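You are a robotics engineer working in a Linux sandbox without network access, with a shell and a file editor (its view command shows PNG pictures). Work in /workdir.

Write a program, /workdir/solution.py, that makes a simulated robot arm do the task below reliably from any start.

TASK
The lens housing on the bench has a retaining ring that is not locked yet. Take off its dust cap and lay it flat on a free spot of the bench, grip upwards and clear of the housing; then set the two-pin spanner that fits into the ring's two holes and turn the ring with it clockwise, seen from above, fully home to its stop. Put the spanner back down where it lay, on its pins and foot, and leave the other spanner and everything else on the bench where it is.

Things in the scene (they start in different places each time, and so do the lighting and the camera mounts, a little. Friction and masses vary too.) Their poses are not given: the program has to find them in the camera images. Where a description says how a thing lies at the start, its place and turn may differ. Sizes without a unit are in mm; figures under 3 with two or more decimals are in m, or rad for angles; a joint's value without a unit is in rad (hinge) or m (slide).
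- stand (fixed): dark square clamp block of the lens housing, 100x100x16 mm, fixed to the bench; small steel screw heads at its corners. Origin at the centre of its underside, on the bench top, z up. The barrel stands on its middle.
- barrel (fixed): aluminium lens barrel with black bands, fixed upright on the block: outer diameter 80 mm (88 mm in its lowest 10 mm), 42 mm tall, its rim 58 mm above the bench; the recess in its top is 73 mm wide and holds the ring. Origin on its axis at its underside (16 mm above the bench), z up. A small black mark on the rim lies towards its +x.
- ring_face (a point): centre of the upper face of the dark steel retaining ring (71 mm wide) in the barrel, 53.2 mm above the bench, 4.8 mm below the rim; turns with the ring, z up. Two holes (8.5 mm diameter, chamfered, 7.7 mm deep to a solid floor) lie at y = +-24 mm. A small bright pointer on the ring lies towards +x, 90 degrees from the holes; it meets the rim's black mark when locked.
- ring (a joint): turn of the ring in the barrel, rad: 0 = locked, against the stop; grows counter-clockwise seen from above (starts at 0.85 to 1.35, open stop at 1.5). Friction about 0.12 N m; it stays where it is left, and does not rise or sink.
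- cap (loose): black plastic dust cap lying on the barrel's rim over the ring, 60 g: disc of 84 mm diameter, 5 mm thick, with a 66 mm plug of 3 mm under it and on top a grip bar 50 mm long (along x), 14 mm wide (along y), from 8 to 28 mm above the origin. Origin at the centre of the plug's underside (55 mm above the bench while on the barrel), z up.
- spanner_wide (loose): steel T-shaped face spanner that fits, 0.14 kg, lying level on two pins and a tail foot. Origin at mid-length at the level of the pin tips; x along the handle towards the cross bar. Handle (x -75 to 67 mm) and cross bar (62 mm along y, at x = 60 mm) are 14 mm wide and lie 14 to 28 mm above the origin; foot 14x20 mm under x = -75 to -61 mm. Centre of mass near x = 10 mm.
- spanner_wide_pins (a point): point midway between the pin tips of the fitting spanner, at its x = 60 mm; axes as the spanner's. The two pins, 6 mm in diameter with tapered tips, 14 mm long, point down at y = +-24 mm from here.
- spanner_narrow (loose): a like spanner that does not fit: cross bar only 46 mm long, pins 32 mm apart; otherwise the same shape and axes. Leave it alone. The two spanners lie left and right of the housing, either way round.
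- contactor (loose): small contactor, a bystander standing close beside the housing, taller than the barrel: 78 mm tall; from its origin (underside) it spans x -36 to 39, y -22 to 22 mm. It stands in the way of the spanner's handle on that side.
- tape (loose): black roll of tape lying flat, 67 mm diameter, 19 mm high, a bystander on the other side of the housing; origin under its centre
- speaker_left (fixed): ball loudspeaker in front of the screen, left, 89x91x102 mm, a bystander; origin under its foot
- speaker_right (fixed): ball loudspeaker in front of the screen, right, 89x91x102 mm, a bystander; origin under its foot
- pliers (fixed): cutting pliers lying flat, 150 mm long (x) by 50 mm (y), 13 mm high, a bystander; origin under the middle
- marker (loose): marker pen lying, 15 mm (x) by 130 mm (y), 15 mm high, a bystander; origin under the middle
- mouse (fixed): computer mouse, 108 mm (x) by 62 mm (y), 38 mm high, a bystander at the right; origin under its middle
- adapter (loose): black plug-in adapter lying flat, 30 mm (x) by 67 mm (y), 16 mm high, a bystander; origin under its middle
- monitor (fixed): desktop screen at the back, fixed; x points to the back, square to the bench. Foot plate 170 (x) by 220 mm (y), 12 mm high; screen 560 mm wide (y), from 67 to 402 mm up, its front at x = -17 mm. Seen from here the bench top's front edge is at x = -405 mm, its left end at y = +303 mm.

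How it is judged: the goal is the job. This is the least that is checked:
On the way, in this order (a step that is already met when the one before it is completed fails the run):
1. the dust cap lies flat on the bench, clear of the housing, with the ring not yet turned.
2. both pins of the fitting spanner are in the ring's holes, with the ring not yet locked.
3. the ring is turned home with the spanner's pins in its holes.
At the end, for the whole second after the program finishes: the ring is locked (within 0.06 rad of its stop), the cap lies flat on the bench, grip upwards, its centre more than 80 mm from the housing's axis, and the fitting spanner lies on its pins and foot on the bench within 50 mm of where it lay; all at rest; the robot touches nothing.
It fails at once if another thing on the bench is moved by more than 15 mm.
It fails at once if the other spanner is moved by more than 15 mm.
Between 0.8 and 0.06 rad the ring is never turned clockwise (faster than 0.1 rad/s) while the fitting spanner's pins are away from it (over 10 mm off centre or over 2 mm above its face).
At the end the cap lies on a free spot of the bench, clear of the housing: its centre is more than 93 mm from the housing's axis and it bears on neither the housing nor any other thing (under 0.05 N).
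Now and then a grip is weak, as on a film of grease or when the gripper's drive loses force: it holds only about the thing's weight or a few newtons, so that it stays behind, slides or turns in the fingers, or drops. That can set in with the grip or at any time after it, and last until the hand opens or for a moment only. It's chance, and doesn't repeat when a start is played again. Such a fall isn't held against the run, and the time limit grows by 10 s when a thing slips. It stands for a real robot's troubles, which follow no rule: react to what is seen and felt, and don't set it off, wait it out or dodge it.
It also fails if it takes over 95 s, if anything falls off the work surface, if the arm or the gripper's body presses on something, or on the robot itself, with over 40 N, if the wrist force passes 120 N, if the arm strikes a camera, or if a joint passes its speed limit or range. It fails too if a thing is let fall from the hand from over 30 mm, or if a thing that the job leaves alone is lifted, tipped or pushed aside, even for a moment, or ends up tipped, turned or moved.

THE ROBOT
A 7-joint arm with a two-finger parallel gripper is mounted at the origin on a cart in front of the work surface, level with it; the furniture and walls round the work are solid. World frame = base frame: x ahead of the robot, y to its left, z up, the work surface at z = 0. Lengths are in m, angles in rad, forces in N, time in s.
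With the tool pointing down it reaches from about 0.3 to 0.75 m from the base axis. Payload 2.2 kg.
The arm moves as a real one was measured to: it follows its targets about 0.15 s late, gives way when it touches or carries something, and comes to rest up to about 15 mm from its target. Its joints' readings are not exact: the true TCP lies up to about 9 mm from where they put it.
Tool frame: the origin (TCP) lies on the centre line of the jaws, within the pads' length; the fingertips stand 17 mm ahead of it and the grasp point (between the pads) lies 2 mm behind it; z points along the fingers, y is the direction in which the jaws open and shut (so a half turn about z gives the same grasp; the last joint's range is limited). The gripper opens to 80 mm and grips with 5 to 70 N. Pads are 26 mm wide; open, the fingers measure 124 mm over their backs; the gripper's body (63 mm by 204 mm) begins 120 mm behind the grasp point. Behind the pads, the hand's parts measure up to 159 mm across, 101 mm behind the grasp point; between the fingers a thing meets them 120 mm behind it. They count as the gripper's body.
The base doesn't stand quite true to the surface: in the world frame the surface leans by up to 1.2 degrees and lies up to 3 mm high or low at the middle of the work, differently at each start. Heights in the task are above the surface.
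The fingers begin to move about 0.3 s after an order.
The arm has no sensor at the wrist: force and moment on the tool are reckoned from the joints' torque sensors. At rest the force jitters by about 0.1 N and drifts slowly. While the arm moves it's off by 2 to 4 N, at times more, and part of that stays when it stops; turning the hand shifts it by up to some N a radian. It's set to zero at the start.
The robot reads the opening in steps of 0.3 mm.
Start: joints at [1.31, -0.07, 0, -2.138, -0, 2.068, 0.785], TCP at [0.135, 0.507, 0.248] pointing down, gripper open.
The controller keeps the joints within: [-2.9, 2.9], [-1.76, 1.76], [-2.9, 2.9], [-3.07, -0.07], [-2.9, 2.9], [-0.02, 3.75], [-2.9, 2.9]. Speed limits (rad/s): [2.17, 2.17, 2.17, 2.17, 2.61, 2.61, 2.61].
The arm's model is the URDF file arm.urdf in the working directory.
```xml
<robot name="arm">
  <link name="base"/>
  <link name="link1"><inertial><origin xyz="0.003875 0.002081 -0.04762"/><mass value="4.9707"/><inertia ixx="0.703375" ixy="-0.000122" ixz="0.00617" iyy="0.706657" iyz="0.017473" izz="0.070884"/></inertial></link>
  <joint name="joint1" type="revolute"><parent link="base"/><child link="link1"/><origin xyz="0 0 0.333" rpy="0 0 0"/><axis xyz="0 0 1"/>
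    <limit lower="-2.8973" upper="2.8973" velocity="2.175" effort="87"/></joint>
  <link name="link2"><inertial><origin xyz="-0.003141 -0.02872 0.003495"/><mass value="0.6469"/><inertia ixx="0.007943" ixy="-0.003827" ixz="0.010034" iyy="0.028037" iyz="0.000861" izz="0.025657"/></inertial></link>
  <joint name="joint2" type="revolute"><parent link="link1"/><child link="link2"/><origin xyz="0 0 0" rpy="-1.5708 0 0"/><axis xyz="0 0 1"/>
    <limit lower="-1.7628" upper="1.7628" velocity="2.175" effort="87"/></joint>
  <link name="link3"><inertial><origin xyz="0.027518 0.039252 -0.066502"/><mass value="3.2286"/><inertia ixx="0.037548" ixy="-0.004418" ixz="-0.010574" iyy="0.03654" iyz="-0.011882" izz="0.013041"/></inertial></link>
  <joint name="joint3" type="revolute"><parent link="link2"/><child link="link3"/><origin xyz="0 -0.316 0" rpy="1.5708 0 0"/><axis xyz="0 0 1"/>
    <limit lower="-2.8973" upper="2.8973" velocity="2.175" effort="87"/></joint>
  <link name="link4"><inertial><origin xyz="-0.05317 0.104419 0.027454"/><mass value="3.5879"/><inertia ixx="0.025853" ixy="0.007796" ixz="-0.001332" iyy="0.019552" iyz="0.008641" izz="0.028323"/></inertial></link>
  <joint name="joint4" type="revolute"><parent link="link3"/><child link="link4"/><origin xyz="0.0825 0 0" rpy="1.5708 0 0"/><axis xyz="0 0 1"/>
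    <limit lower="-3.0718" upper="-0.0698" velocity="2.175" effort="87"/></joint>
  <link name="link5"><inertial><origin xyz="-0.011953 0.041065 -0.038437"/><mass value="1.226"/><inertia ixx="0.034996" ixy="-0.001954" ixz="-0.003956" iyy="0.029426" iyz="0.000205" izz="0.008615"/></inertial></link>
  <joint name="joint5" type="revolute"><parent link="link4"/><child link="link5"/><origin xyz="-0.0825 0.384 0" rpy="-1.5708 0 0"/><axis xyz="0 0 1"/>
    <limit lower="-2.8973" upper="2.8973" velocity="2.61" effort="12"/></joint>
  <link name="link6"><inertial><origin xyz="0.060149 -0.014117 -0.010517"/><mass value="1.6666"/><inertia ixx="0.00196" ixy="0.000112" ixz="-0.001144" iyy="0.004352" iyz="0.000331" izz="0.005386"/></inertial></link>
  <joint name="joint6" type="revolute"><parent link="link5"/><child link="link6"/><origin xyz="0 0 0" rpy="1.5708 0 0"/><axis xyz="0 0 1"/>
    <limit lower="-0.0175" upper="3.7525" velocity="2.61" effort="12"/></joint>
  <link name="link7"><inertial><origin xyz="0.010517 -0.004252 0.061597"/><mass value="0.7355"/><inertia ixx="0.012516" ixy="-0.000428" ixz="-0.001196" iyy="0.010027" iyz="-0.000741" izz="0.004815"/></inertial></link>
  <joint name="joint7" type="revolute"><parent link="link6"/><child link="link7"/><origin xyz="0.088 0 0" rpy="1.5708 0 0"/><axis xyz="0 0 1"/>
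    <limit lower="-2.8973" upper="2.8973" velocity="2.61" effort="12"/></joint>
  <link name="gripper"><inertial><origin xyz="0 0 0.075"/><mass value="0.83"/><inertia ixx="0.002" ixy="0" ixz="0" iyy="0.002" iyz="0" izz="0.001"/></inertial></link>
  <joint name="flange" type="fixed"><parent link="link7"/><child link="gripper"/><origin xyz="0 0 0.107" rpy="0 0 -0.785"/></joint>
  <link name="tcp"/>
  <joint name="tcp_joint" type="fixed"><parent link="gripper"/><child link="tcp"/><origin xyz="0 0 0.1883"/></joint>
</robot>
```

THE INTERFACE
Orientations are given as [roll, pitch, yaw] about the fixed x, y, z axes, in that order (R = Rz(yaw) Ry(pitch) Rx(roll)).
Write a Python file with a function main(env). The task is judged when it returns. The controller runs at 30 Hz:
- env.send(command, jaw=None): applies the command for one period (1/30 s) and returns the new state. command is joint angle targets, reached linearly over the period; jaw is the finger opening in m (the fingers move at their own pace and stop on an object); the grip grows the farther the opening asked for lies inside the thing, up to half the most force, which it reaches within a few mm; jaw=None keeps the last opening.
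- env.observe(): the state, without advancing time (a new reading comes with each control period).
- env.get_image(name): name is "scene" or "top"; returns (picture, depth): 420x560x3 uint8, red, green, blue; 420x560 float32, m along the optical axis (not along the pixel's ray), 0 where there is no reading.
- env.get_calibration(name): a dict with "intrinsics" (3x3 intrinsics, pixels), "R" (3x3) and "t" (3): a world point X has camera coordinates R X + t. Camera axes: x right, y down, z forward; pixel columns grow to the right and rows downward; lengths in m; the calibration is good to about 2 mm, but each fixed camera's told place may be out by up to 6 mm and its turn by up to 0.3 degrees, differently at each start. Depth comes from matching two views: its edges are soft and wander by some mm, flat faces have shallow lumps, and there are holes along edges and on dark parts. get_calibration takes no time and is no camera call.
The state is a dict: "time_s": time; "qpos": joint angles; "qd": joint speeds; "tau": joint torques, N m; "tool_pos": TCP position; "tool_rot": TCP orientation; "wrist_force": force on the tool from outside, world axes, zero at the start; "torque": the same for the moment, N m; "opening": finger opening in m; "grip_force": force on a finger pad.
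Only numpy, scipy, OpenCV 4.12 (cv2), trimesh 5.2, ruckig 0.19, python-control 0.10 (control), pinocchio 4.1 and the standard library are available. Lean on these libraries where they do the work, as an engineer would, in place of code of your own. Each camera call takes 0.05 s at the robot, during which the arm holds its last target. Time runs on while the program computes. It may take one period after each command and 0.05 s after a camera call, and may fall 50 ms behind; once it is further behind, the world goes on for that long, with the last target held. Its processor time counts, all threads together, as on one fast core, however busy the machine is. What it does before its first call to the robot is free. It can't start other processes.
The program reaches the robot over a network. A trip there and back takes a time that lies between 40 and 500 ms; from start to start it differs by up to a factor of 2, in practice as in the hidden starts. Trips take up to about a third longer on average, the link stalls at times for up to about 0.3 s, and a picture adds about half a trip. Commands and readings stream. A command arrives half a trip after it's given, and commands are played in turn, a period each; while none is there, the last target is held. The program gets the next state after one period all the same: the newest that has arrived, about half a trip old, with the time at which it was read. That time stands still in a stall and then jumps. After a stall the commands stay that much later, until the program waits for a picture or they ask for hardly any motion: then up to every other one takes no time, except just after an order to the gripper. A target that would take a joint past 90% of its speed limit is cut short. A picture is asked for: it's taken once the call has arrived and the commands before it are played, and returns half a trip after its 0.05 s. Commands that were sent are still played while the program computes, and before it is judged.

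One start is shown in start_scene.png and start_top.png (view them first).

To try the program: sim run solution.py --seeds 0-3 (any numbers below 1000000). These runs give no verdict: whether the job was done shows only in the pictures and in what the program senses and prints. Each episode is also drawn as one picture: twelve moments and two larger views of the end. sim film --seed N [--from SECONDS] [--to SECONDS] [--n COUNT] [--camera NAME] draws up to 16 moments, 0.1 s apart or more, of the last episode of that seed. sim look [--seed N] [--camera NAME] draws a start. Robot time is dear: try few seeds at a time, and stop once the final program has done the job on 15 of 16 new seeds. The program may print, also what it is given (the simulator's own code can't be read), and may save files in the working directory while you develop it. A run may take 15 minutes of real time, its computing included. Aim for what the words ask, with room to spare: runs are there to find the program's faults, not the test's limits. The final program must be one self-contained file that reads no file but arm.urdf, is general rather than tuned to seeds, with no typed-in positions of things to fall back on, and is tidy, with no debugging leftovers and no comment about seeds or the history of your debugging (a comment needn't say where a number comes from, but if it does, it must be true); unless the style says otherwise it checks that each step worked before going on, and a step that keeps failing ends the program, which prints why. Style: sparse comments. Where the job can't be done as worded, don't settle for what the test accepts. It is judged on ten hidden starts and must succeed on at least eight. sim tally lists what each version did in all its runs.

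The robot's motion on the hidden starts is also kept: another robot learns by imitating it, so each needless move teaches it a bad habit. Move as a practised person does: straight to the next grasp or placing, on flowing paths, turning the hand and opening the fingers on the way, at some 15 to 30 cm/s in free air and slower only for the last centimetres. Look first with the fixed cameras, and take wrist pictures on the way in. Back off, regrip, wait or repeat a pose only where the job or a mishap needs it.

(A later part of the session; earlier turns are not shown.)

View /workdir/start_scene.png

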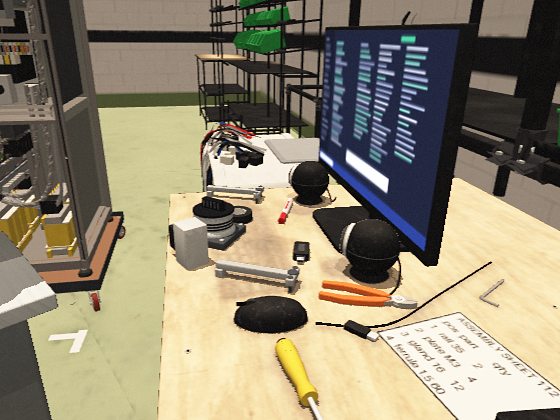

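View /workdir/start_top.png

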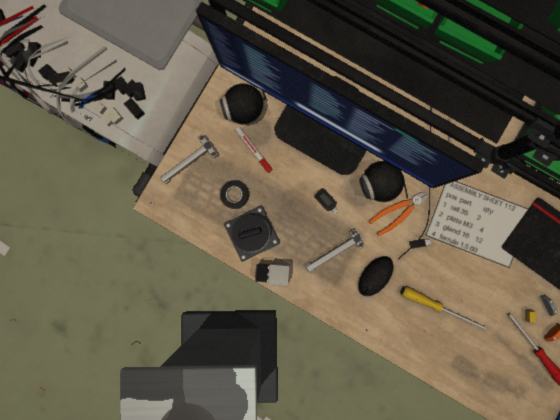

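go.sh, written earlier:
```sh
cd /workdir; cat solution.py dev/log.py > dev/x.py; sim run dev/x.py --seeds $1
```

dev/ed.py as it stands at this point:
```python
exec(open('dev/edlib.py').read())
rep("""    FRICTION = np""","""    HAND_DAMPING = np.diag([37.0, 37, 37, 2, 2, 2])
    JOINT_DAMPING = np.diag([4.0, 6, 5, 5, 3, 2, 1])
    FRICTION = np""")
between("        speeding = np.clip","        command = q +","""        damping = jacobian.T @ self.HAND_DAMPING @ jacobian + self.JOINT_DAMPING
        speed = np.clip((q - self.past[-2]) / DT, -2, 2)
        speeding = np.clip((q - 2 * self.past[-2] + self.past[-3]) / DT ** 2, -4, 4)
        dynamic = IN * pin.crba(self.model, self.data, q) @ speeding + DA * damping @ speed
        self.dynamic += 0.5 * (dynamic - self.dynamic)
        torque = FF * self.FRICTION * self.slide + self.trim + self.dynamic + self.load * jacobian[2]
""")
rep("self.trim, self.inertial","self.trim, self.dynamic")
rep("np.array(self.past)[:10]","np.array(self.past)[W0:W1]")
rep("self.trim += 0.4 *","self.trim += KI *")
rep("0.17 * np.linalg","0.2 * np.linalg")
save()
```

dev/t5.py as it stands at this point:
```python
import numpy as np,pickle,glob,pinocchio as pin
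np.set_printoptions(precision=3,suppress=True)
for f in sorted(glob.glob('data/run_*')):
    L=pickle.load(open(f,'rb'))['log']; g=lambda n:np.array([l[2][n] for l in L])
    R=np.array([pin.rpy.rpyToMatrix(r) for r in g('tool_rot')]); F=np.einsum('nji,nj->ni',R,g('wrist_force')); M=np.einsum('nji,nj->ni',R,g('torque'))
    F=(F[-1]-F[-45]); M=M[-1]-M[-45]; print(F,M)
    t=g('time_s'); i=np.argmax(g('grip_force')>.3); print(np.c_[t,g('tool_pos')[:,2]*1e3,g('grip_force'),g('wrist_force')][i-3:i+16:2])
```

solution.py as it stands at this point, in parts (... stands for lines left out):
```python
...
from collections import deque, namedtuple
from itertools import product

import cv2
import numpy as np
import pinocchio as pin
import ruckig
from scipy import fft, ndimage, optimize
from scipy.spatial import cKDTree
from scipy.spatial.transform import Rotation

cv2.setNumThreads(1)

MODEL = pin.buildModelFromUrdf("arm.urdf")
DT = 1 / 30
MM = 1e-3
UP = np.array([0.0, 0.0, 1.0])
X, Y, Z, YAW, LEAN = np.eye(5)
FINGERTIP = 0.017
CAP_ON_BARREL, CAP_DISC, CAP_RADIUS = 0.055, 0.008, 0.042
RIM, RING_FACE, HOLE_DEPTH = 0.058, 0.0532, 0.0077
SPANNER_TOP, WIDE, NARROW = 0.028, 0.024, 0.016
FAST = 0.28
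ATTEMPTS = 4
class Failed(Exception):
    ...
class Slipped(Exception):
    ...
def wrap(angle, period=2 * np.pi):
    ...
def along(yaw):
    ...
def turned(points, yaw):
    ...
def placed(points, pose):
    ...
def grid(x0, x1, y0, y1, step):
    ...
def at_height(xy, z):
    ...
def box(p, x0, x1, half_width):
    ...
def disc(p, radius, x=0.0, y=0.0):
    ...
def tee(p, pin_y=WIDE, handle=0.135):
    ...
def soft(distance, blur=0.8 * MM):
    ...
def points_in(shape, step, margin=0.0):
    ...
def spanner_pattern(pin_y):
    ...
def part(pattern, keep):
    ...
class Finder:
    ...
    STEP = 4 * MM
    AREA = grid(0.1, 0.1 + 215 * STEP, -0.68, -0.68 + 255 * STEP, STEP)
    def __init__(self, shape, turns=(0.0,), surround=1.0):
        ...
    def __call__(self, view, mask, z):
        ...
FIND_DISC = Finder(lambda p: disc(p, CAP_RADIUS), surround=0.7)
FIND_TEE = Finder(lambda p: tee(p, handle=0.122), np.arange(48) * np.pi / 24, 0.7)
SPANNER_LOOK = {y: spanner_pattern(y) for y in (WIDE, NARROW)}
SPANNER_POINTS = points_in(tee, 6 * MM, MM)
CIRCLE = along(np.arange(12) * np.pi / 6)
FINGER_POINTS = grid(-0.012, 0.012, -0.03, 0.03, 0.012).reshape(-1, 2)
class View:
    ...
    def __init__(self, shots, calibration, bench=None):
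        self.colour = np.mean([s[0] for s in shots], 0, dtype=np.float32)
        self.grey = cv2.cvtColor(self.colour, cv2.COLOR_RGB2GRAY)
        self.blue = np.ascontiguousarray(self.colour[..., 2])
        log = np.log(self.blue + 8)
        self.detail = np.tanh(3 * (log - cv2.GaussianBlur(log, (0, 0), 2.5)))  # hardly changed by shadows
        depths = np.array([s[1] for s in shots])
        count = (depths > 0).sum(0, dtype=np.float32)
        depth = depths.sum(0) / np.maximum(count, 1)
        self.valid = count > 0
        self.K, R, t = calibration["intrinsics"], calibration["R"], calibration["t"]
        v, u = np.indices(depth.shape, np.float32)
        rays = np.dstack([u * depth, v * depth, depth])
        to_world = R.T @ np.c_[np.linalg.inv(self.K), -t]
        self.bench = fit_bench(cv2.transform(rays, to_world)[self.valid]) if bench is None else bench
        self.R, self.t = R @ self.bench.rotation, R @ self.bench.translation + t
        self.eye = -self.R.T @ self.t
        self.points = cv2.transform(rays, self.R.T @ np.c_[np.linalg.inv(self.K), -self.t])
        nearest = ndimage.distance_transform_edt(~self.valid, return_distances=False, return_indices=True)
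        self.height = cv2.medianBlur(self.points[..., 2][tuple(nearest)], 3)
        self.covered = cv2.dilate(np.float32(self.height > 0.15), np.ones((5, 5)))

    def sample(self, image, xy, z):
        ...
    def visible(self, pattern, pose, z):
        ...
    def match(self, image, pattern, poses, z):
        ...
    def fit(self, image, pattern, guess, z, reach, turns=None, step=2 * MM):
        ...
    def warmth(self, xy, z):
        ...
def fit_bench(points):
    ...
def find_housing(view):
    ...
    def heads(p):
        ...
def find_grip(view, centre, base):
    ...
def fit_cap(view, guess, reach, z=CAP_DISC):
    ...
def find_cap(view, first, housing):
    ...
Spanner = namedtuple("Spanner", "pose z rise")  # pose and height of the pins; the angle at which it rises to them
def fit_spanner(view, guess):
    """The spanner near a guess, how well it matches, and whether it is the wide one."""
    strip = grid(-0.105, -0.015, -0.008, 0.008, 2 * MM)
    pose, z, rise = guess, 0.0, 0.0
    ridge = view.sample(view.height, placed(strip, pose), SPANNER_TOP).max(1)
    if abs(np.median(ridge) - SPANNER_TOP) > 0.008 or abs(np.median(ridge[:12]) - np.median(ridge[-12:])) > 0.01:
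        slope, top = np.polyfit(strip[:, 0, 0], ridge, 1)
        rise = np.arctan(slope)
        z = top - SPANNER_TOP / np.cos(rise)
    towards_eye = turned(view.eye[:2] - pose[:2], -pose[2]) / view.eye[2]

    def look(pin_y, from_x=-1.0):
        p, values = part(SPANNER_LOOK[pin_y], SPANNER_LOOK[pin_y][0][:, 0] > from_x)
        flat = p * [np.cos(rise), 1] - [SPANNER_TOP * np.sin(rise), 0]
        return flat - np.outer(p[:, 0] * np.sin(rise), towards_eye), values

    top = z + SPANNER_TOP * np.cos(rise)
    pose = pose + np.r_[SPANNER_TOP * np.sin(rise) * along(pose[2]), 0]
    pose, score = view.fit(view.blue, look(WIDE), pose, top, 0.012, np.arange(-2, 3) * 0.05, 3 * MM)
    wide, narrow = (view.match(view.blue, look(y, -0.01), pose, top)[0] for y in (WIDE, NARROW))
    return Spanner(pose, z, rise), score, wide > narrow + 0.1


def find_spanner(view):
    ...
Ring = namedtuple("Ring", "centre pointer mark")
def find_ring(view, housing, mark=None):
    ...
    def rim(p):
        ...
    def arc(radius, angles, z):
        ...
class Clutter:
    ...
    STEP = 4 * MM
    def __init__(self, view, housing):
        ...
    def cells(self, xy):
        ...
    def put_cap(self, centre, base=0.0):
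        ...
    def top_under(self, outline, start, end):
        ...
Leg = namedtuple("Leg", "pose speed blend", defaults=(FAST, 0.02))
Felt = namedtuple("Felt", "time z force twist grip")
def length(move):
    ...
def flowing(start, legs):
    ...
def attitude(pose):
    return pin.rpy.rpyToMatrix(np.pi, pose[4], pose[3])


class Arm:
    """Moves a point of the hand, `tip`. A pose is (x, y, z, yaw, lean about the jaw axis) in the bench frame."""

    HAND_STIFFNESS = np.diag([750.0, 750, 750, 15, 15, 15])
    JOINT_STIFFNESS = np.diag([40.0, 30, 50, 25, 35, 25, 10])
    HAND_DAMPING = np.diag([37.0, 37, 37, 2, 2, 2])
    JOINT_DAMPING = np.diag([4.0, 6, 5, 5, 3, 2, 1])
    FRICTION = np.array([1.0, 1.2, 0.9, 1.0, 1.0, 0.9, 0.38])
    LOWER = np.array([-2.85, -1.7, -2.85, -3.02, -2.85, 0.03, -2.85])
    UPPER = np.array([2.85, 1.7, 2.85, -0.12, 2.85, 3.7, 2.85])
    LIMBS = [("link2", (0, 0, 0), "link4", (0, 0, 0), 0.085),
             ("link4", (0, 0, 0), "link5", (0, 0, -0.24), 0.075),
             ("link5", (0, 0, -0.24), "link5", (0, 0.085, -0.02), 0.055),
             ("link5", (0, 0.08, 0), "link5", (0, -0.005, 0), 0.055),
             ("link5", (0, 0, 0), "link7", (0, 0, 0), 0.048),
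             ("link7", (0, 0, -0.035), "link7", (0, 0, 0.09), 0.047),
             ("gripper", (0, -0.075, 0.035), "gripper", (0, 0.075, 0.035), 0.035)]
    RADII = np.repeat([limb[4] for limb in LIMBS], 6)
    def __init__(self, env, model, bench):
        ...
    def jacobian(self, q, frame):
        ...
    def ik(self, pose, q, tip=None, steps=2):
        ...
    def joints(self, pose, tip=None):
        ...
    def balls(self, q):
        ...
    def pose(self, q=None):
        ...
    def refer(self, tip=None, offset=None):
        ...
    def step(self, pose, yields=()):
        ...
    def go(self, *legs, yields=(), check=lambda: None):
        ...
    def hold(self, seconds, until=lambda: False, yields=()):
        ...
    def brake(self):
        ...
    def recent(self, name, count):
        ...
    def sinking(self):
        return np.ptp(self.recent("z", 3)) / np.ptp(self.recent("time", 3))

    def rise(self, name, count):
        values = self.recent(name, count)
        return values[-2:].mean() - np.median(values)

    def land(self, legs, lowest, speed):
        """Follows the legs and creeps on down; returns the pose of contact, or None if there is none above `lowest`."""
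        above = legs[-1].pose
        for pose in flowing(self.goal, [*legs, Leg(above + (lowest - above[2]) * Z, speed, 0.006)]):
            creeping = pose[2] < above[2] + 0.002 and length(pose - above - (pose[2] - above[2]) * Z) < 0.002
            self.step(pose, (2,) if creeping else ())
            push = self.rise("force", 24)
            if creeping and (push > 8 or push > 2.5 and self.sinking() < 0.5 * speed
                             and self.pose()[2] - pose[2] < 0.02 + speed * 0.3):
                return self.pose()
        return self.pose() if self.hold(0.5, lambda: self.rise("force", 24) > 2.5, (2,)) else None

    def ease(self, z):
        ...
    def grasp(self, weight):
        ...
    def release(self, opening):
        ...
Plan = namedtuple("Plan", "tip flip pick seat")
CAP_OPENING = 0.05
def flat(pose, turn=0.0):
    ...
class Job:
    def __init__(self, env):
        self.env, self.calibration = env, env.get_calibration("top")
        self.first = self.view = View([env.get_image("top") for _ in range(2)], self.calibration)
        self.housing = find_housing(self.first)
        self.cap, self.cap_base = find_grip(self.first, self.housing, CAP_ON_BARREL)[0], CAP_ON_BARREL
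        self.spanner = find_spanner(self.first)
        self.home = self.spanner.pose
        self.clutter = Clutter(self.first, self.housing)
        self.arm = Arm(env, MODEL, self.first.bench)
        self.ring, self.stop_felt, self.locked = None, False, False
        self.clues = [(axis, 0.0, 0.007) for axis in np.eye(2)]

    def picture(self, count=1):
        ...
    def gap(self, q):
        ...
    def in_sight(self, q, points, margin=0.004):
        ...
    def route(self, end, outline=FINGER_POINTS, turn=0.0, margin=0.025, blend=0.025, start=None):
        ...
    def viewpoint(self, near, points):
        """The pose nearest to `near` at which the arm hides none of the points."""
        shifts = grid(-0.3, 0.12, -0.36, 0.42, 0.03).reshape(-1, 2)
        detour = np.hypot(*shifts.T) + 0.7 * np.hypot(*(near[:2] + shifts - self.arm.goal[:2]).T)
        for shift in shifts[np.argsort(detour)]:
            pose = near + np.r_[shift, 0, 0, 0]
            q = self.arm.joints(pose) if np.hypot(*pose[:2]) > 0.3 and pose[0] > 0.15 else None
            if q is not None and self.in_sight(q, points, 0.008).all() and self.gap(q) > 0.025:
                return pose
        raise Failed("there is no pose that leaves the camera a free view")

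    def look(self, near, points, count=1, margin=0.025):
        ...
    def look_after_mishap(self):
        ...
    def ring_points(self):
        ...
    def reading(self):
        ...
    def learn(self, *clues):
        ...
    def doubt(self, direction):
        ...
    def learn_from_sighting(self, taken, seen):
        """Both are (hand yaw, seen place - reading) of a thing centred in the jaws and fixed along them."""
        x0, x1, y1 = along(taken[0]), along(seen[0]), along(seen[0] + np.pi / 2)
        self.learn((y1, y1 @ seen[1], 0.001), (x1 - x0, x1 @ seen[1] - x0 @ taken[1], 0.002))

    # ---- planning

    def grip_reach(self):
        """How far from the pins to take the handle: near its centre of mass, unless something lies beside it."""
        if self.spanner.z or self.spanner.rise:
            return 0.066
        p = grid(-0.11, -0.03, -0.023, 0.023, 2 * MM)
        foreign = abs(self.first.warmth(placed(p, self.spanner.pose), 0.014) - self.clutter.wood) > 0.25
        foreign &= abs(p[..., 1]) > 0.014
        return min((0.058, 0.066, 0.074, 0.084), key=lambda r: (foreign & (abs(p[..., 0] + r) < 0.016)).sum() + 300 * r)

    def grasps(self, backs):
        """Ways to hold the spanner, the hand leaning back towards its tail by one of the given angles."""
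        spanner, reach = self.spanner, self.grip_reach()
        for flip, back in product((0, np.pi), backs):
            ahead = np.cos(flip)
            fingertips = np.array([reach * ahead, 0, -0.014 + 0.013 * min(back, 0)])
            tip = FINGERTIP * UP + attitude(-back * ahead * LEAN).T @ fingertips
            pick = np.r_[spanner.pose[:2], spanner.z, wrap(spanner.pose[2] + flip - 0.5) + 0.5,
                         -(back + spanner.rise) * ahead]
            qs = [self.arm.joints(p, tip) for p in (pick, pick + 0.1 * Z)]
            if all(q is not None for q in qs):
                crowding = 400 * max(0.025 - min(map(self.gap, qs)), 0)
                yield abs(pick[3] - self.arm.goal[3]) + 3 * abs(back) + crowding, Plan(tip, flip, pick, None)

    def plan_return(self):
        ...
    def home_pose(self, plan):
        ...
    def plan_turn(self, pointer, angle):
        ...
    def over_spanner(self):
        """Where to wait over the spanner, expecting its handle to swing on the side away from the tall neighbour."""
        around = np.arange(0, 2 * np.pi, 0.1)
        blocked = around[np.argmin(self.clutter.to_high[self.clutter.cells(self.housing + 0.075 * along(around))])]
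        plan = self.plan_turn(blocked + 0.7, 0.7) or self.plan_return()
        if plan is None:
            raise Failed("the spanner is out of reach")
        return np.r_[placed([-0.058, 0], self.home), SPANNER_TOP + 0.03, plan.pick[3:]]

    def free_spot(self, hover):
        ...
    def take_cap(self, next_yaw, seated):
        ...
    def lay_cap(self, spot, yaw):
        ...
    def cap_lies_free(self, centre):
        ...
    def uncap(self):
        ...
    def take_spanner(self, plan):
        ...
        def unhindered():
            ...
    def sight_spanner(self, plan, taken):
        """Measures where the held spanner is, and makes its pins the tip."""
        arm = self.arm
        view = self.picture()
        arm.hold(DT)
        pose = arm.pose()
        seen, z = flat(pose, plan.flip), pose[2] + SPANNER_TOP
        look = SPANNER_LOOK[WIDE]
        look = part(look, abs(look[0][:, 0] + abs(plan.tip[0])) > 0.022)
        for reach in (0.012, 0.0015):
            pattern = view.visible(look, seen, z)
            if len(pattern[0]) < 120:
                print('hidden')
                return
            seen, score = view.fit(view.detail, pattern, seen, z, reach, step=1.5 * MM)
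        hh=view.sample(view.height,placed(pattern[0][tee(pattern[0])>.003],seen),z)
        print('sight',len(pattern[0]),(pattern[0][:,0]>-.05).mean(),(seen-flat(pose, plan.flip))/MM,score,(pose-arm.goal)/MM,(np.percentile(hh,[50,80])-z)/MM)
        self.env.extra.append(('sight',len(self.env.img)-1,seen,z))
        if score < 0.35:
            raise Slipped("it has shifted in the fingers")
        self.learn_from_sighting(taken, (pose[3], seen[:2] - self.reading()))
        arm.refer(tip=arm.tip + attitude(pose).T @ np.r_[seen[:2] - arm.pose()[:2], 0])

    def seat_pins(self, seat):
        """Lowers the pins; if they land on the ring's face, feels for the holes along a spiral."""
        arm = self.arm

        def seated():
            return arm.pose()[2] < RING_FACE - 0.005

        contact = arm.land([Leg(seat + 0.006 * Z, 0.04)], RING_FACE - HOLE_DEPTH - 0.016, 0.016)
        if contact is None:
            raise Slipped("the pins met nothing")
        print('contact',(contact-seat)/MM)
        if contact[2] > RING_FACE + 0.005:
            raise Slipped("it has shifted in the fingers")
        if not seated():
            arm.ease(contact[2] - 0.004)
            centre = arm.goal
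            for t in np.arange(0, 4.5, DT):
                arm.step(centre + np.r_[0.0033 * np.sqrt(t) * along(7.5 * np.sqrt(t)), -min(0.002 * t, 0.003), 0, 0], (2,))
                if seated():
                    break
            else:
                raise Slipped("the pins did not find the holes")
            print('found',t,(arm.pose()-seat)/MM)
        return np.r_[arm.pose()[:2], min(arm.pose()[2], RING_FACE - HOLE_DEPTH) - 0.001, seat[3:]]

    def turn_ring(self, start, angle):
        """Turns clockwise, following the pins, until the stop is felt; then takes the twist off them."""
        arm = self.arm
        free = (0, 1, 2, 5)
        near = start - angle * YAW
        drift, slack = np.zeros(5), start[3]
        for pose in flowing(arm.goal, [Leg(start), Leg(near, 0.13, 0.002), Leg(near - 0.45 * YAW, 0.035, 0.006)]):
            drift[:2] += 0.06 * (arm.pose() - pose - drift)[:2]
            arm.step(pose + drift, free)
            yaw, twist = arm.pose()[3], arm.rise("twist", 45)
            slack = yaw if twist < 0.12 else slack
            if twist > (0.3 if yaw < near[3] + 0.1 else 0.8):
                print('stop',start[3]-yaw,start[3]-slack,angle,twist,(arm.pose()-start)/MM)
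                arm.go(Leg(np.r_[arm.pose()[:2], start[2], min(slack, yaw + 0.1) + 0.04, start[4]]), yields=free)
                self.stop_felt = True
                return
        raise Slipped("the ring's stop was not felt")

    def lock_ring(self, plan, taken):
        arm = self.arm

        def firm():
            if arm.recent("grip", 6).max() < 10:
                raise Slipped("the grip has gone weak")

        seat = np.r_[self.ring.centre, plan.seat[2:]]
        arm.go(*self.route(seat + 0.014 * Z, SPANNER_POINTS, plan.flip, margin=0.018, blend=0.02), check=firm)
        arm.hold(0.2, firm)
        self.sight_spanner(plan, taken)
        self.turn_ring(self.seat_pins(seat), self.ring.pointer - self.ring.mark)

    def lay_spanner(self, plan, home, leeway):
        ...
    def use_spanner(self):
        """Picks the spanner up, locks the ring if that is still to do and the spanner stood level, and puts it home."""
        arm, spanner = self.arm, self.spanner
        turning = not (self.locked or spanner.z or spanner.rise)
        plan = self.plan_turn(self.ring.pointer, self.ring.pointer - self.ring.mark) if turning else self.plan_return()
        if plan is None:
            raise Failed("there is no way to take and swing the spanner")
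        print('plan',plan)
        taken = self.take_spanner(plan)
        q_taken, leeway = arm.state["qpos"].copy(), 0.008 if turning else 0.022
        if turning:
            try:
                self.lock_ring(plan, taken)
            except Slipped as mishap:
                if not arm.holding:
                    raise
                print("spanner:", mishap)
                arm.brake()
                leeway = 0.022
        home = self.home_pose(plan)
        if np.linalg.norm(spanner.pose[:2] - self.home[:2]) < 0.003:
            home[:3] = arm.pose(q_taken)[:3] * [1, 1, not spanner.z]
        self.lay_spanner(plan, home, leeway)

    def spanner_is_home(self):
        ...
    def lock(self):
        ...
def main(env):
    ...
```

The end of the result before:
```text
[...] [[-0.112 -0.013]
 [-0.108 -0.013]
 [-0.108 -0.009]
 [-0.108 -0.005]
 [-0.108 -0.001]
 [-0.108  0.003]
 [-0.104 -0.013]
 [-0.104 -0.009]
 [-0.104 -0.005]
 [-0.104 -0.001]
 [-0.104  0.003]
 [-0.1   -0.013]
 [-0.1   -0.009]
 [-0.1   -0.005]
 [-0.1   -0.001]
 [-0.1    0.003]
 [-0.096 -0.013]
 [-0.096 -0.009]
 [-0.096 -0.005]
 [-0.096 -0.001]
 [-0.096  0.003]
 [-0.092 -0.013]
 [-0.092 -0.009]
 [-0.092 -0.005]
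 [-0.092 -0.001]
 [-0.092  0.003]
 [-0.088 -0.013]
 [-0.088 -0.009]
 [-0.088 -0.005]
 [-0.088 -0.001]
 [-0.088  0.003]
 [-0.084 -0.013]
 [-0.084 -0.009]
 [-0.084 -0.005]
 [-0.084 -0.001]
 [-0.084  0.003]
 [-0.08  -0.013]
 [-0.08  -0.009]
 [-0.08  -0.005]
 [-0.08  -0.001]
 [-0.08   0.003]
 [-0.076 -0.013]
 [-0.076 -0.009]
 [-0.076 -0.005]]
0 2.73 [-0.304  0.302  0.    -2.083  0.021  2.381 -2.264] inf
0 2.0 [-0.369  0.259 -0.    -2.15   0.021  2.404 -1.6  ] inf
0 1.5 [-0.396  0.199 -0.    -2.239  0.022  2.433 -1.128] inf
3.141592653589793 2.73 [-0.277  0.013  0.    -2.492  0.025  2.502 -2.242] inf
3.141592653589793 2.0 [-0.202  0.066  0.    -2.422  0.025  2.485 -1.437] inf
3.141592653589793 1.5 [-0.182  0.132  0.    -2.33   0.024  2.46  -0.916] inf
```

```bash
cd /workdir; cat > dev/ed.py <<'E'
exec(open('dev/edlib.py').read())
rep("IN * pin","0.9 * pin"); rep("DA * damping","0.4 * damping"); rep("FF * self","0.9 * self"); rep("[W0:W1]","[1:12]"); rep("KI *","0.4 *")
rep("""("gripper", (0, -0.075, 0.035), "gripper", (0, 0.075, 0.035), 0.035)]""","""("gripper", (0, -0.075, 0.035), "gripper", (0, 0.075, 0.035), 0.035),
             ("tcp", (0, 0.015, 0), "tcp", (0, 0.03, -0.1), 0.018),
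             ("tcp", (0, -0.015, 0), "tcp", (0, -0.03, -0.1), 0.018)]""")
rep("self.in_sight(q, points, 0.008)","self.in_sight(q, points, 0.01)")
rep("from scipy import fft, ndimage, optimize","from scipy import fft, ndimage, optimize, stats")
between("    if abs(np.median(ridge) - SPANNER_TOP)","        rise = np.arctan","""    slope, top = stats.siegelslopes(ridge, strip[:, 0, 0])
    if abs(np.median(ridge) - SPANNER_TOP) > 0.008 or abs(slope) > 0.12:
""")
rep("view.fit(view.blue, look(WIDE)","view.fit(view.detail, look(WIDE)")
rep("view.match(view.blue, look(y","view.match(view.detail, look(y")
rep("""        self.blue = np.ascontiguousarray(self.colour[..., 2])
        log = np.log(self.blue + 8)
""","""        log = np.log(self.colour[..., 2] + 8)
""")
rep("def land(self, legs, lowest, speed):","def land(self, legs, lowest, speed, force=2.5):")
rep("push > 2.5 and","push > force and"); rep('24) > 2.5,','24) > force,')
rep("HOLE_DEPTH - 0.016, 0.016)","HOLE_DEPTH - 0.016, 0.016, 3.2)")
rep("for reach in (0.012, 0.0015):","for reach in (0.021, 0.0015):")
between("    def grip_reach(self):","    def grasps",'''    def neighbours(self, pose):
        """Points, in the frame of a spanner lying at `pose`, where the bench around it is not bare."""
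        p = grid(-0.16, 0.032, -0.056, 0.056, 2 * MM).reshape(-1, 2)
        foreign = abs(self.first.warmth(placed(p, pose), 0.014) - self.clutter.wood) > 0.25
        own = turned(placed(p, pose) - self.lay[:2], -self.lay[2])
        return p[foreign & (tee(own) < -0.007)]

    def eased_home(self):
        """Where the spanner lay, moved off a close neighbour or the bench's edge by a few millimetres."""
        near = self.neighbours(self.lay)
        shifts = grid(-0.006, 0.006, -0.006, 0.006, 2 * MM).reshape(-1, 2)
        shift = min(shifts, key=lambda s: np.maximum(tee(near - s) + 0.012, 0).sum() + 3 * np.linalg.norm(s))
        return np.r_[placed(shift, self.lay), self.lay[2]]

    def grip_reach(self):
        """How far from the pins to take the handle: near its centre of mass, yet clear of the rim and of neighbours."""
        least = 0.056 + min(self.doubt(along(self.spanner.pose[2])), 0.006)
        near = self.neighbours(self.spanner.pose)
        return min(least + np.array([0, 0.008, 0.016, 0.024]),
                   key=lambda r: (box(near, -r - 0.016, -r + 0.016, 0.023) > 0).sum() + 300 * r)

''')
rep("spanner, reach = self.spanner, self.grip_reach()","spanner = self.spanner\n        reach = 0.066 if spanner.z or spanner.rise else self.grip_reach()")
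rep("        self.home = self.spanner.pose\n        self.clutter = Clutter(self.first, self.housing)\n","        self.clutter = Clutter(self.first, self.housing)\n        self.lay = self.spanner.pose\n        self.home = self.eased_home()\n        print('eased',(self.home-self.lay)/MM)\n")
rep("placed([-0.058, 0], self.home), SPANNER_TOP","placed([-0.058, 0], self.lay), SPANNER_TOP")
between("        if np.linalg.norm(spanner.pose[:2] - self.home[:2]) < 0.003:","        self.lay_spanner","""        if turning and np.linalg.norm(spanner.pose[:2] - self.home[:2]) < 0.02:
            home[:3] = arm.pose(q_taken)[:3] + np.r_[self.home[:2] - spanner.pose[:2], 0]
""")
rep("""            slack = yaw if twist < 0.12 else slack
            if twist > (0.3 if yaw < near[3] + 0.1 else 0.8):
                print('stop',start[3]-yaw,start[3]-slack,angle,twist,(arm.pose()-start)/MM)
                arm.go(Leg(np.r_[arm.pose()[:2], start[2], min(slack, yaw + 0.1) + 0.04, start[4]]), yields=free)
""","""            prised = arm.rise("grip", 45)
            if yaw < near[3] - 0.08 and (twist > 0.35 or prised > 0.15) or twist > 0.6 and prised > 1.0:
                print('stop',start[3]-yaw-angle,twist,prised,(arm.pose()-start)/MM)
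                arm.go(Leg(np.r_[arm.pose()[:2], start[2], yaw + 0.08, start[4]]), yields=free)
""")
rep("drift, slack = np.zeros(5), start[3]","drift = np.zeros(5)")
rep("Leg(near, 0.13, 0.002), Leg(near - 0.45 * YAW, 0.035, 0.006)","Leg(near, 0.16, 0.002), Leg(near - 0.4 * YAW, 0.04, 0.008)")
rep("        arm.hold(0.2, firm)","        arm.hold(0.25, firm)")
save()
E
python dev/ed.py
cat >> dev/log.py <<'E'
_step=Arm.step
def step(self,pose,yields=()):
    try: _step(self,pose,yields)
    finally: self.env.extra.append(('goal',pose.copy(),self.pose()))
Arm.step=step
E
cat > dev/t7.py <<'E'
import sys; sys.path[:0]=['.','dev']
from solution import *
import pickle,glob
np.set_printoptions(precision=3,suppress=True,linewidth=150)
for f in sorted(glob.glob('data/run_*')):
    o=pickle.load(open(f,'rb')); v=View([i[2:] for i in o['img'][:2]],o['cal']['top']); s=find_spanner(v)
    for i in o['img'][4:]: print('   ',fit_spanner(View([i[2:]],o['cal']['top'],v.bench),s.pose))
E
python dev/t7.py; mv data/run_* old/; sh dev/go.sh 7-10
```

```text
cand 0.8789975 Spanner(pose=array([ 0.534, -0.039,  4.723]), z=0.0, rise=0.0) 0.8791305422782898 True
    (Spanner(pose=array([ 0.535, -0.04 ,  4.72 ]), z=0.0, rise=0.0), np.float64(0.8336716890335083), np.True_)
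cand 0.8661236 Spanner(pose=array([ 0.508, -0.398,  5.472]), z=0.0, rise=0.0) 0.8890395164489746 True
    (Spanner(pose=array([ 0.511, -0.398,  5.458]), z=0.0, rise=0.0), np.float64(0.8900890946388245), np.True_)
cand 0.83435243 Spanner(pose=array([ 0.6  , -0.041,  5.162]), z=0.0, rise=0.0) 0.8954752683639526 True
    (Spanner(pose=array([ 0.595, -0.044,  5.15 ]), z=0.0, rise=0.0), np.float64(0.8539420962333679), np.True_)
cand 0.85479146 Spanner(pose=array([ 0.627, -0.032,  5.266]), z=0.0, rise=0.0) 0.8806731104850769 True
    (Spanner(pose=array([ 0.624, -0.03 ,  5.29 ]), z=np.float64(-0.008189616120162918), rise=np.float64(-0.14059467942414494)), np.float64(0.8214569687843323), np.True_)
    (Spanner(pose=array([ 0.628, -0.036,  5.266]), z=0.0, rise=0.0), np.float64(0.8547515273094177), np.True_)
    (Spanner(pose=array([ 0.637, -0.024,  5.197]), z=np.float64(-0.02956169629757176), rise=np.float64(-0.01581820857266123)), np.float64(0.17880086600780487), np.True_)
    (Spanner(pose=array([ 0.624, -0.032,  5.265]), z=0.0, rise=0.0), np.float64(0.7532305717468262), np.True_)
seed 7: ran (30.21 s, 0.88 s of it while the program computed)
  peaks (forces smoothed over 0.04 s; joint_speed as a share of its limit): {'wrist_N': 13.73, 'joint_speed': 0.46}
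  printed:
    cand 0.8549683 Spanner(pose=array([ 0.46, -0.3 ,  5.42]), z=0.0, rise=0.0) 0.8786646127700806 True
    eased [0. 0. 0.]
    cap down at -0.1 mm
    cap [3.38 3.91] 0.9693784713745117
    free 0.0644980619863884 [5.4  7.47 8.51] 0.7914426
    offset [4.77 1.16 2.63]
    the cap lies on the bench
    ring Ring(centre=array([ 0.54, -0.12]), pointer=np.float64(1.672), mark=np.float64(0.4319999999999995)) 1.2400000000000004
    plan Plan(tip=array([ 0.06, -0.  ,  0.03]), flip=0, pick=array([ 0.46, -0.3 ,  0.  , -0.86,  0.12]), seat=array([ 0.54, -0.12,  0.05,  1.67,  0.12]))
    picked [ 0.57  1.67 -2.   -0.18  0.32] 0.0268435057224327
    sight 624 0.0 [-5.9  10.51  0.  ] 0.8817833662033081 [ 0.66  1.49 -1.42 -3.56 -3.75] [-9.82 -5.14]
    contact [  0.18   0.64 -10.34   1.5   -0.6 ]
    stop 0.09042673463957152 0.19167509263310584 0.1602691411972046 [    0.62    -1.41     0.61 -1330.43     0.67]
    down [-0.68  1.99 -0.18  1.07  0.51]
    home [1.65 2.9  0.86] (0.0, 0.0) 0.8436291813850403
    left 4.440892098500626e-16
    the ring is locked and the spanner is back
    data/run_217471552.pkl
seed 8: ran (31.27 s, 1.67 s of it while the program computed)
  peaks (forces smoothed over 0.04 s; joint_speed as a share of its limit): {'wrist_N': 15.94, 'joint_speed': 0.59}
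  printed:
    cand 0.86180073 Spanner(pose=array([ 0.43, -0.4 ,  4.94]), z=0.0, rise=0.0) 0.9175623059272766 True
    eased [0. 0. 0.]
    cap down at -1.5 mm
    cap [-2.53  2.89] 0.9740354418754578
    free 0.06657326790837295 [5.97 7.01 8.22] 0.84351057
    offset [-2.03  2.69  2.74]
    the cap lies on the bench
    ring Ring(centre=array([ 0.49, -0.13]), pointer=np.float64(0.47200000000000003), mark=np.float64(-0.8180000000000005)) 1.2900000000000005
    plan Plan(tip=array([ 0.06, -0.  ,  0.04]), flip=0, pick=array([ 0.43, -0.4 ,  0.  , -1.34, -0.1 ]), seat=array([ 0.49, -0.13,  0.05,  0.47, -0.1 ]))
    picked [ 1.55  2.41 -0.54  4.23  1.33] 0.02684889032709316
    sight 1067 1.0 [2.51 1.25 0.  ] 0.8799334764480591 [ 0.24  0.25 -1.67 -0.08  1.16] [-5.47 -3.25]
    contact [  0.84  -0.72 -10.64  -1.66  -3.13]
    stop 0.09989131375708915 0.18670510113030703 0.1818016916513443 [   -2.05     1.17     1.09 -1389.89     1.62]
    down [ 0.42  3.43 -0.15  0.58  2.06]
    home [6.39 1.43 5.49] (0.0, 0.0) 0.9221409559249878
    left 0.00440734641020768
    the ring is locked and the spanner is back
    data/run_217481721.pkl
seed 9: ran (29.65 s, 0.84 s of it while the program computed)
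  peaks (forces smoothed over 0.04 s; joint_speed as a share of its limit): {'wrist_N': 12.05, 'joint_speed': 0.51}
  printed:
    cand 0.8557572 Spanner(pose=array([ 0.6 , -0.03,  5.12]), z=0.0, rise=0.0) 0.8854790329933167 True
    eased [0. 0. 0.]
    cap down at -0.8 mm
    cap [2.98 3.1 ] 0.9601238369941711
    free 0.07121797525905943 [6.05 7.48 8.29] 0.81120574
    offset [7.7  2.55 2.08]
    the cap lies on the bench
    ring Ring(centre=array([ 0.5 , -0.14]), pointer=np.float64(5.597592653589793), mark=np.float64(4.697592653589792)) 0.9000000000000004
    plan Plan(tip=array([ 0.06, -0.  ,  0.03]), flip=0, pick=array([ 0.6 , -0.03,  0.  , -1.16, -0.  ]), seat=array([ 0.5 , -0.14,  0.05, -0.69, -0.  ]))
    picked [ 0.54  0.63 -0.53 -1.47  0.8 ] 0.026846240400243353
    sight 1019 1.0 [1.24 0.96 0.  ] 0.7916754484176636 [-0.2   1.56 -1.43  1.71  0.5 ] [-3.85 -2.15]
    contact [  0.22   1.12 -10.81   2.22  -1.93]
    stop 0.08487365437445349 0.5282555936928324 0.6246368587017059 [  -0.89    0.32    1.18 -984.87   -0.44]
    down [-0.78  0.75 -0.09  1.24 -0.01]
    home [-0.5  -0.03 -4.28] (0.0, 0.0) 0.862166166305542
    left 0.02800000000000047
    the ring is locked and the spanner is back
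    data/run_217471508.pkl
seed 10: ran (33.78 s, 1.23 s of it while the program computed)
  peaks (forces smoothed over 0.04 s; joint_speed as a share of its limit): {'wrist_N': 18.14, 'joint_speed': 0.47}
  printed:
    cand 0.83821404 Spanner(pose=array([ 0.42, -0.39,  5.32]), z=0.0, rise=0.0) 0.920906126499176 True
    eased [0. 0. 0.]
    cap down at -1.8 mm
    cap [ 1.96 -1.75] 0.9695928692817688
    free 0.07244308110509934 [5.94 7.04 8.37] 0.8102295
    offset [1.31 1.58 2.24]
    the cap lies on the bench
    ring Ring(centre=array([ 0.5 , -0.19]), pointer=np.float64(5.181592653589793), mark=np.float64(3.9715926535897927)) 1.2100000000000004
    plan Plan(tip=array([ 0.06, -0.  ,  0.03]), flip=0, pick=array([ 0.42, -0.39,  0.  , -0.97,  0.12]), seat=array([ 0.5 , -0.19,  0.05,  2.04,  0.12]))
    picked [-0.49  0.08  0.67  0.6  -4.95] 0.02685003740878541
    sight 381 0.0 [-6.44 13.21  0.  ] 0.8697102665901184 [ 0.69 -0.09  0.32 -3.75 -1.73] [-10.89  -8.07]
    contact [ -0.66   0.21 -10.72   3.09   1.43]
    stop 0.08503504561205233 0.22476608473547502 0.16599029302597046 [    0.85    -2.12     0.32 -1295.04     0.55]
    down [-0.63  0.59 -0.57 -0.09 -0.2 ]
    home [2.81 2.95 0.32] (0.0, 0.0) 0.8304293155670166
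    left -0.005999999999999339
    the ring is locked and the spanner is back
    data/run_217481898.pkl
seed 7 drawn, picture: /workdir/pics/film_20_7.png
seed 8 drawn, picture: /workdir/pics/film_20_8.png
seed 9 drawn, picture: /workdir/pics/film_20_9.png
seed 10 drawn, picture: /workdir/pics/film_20_10.png
4 run
```

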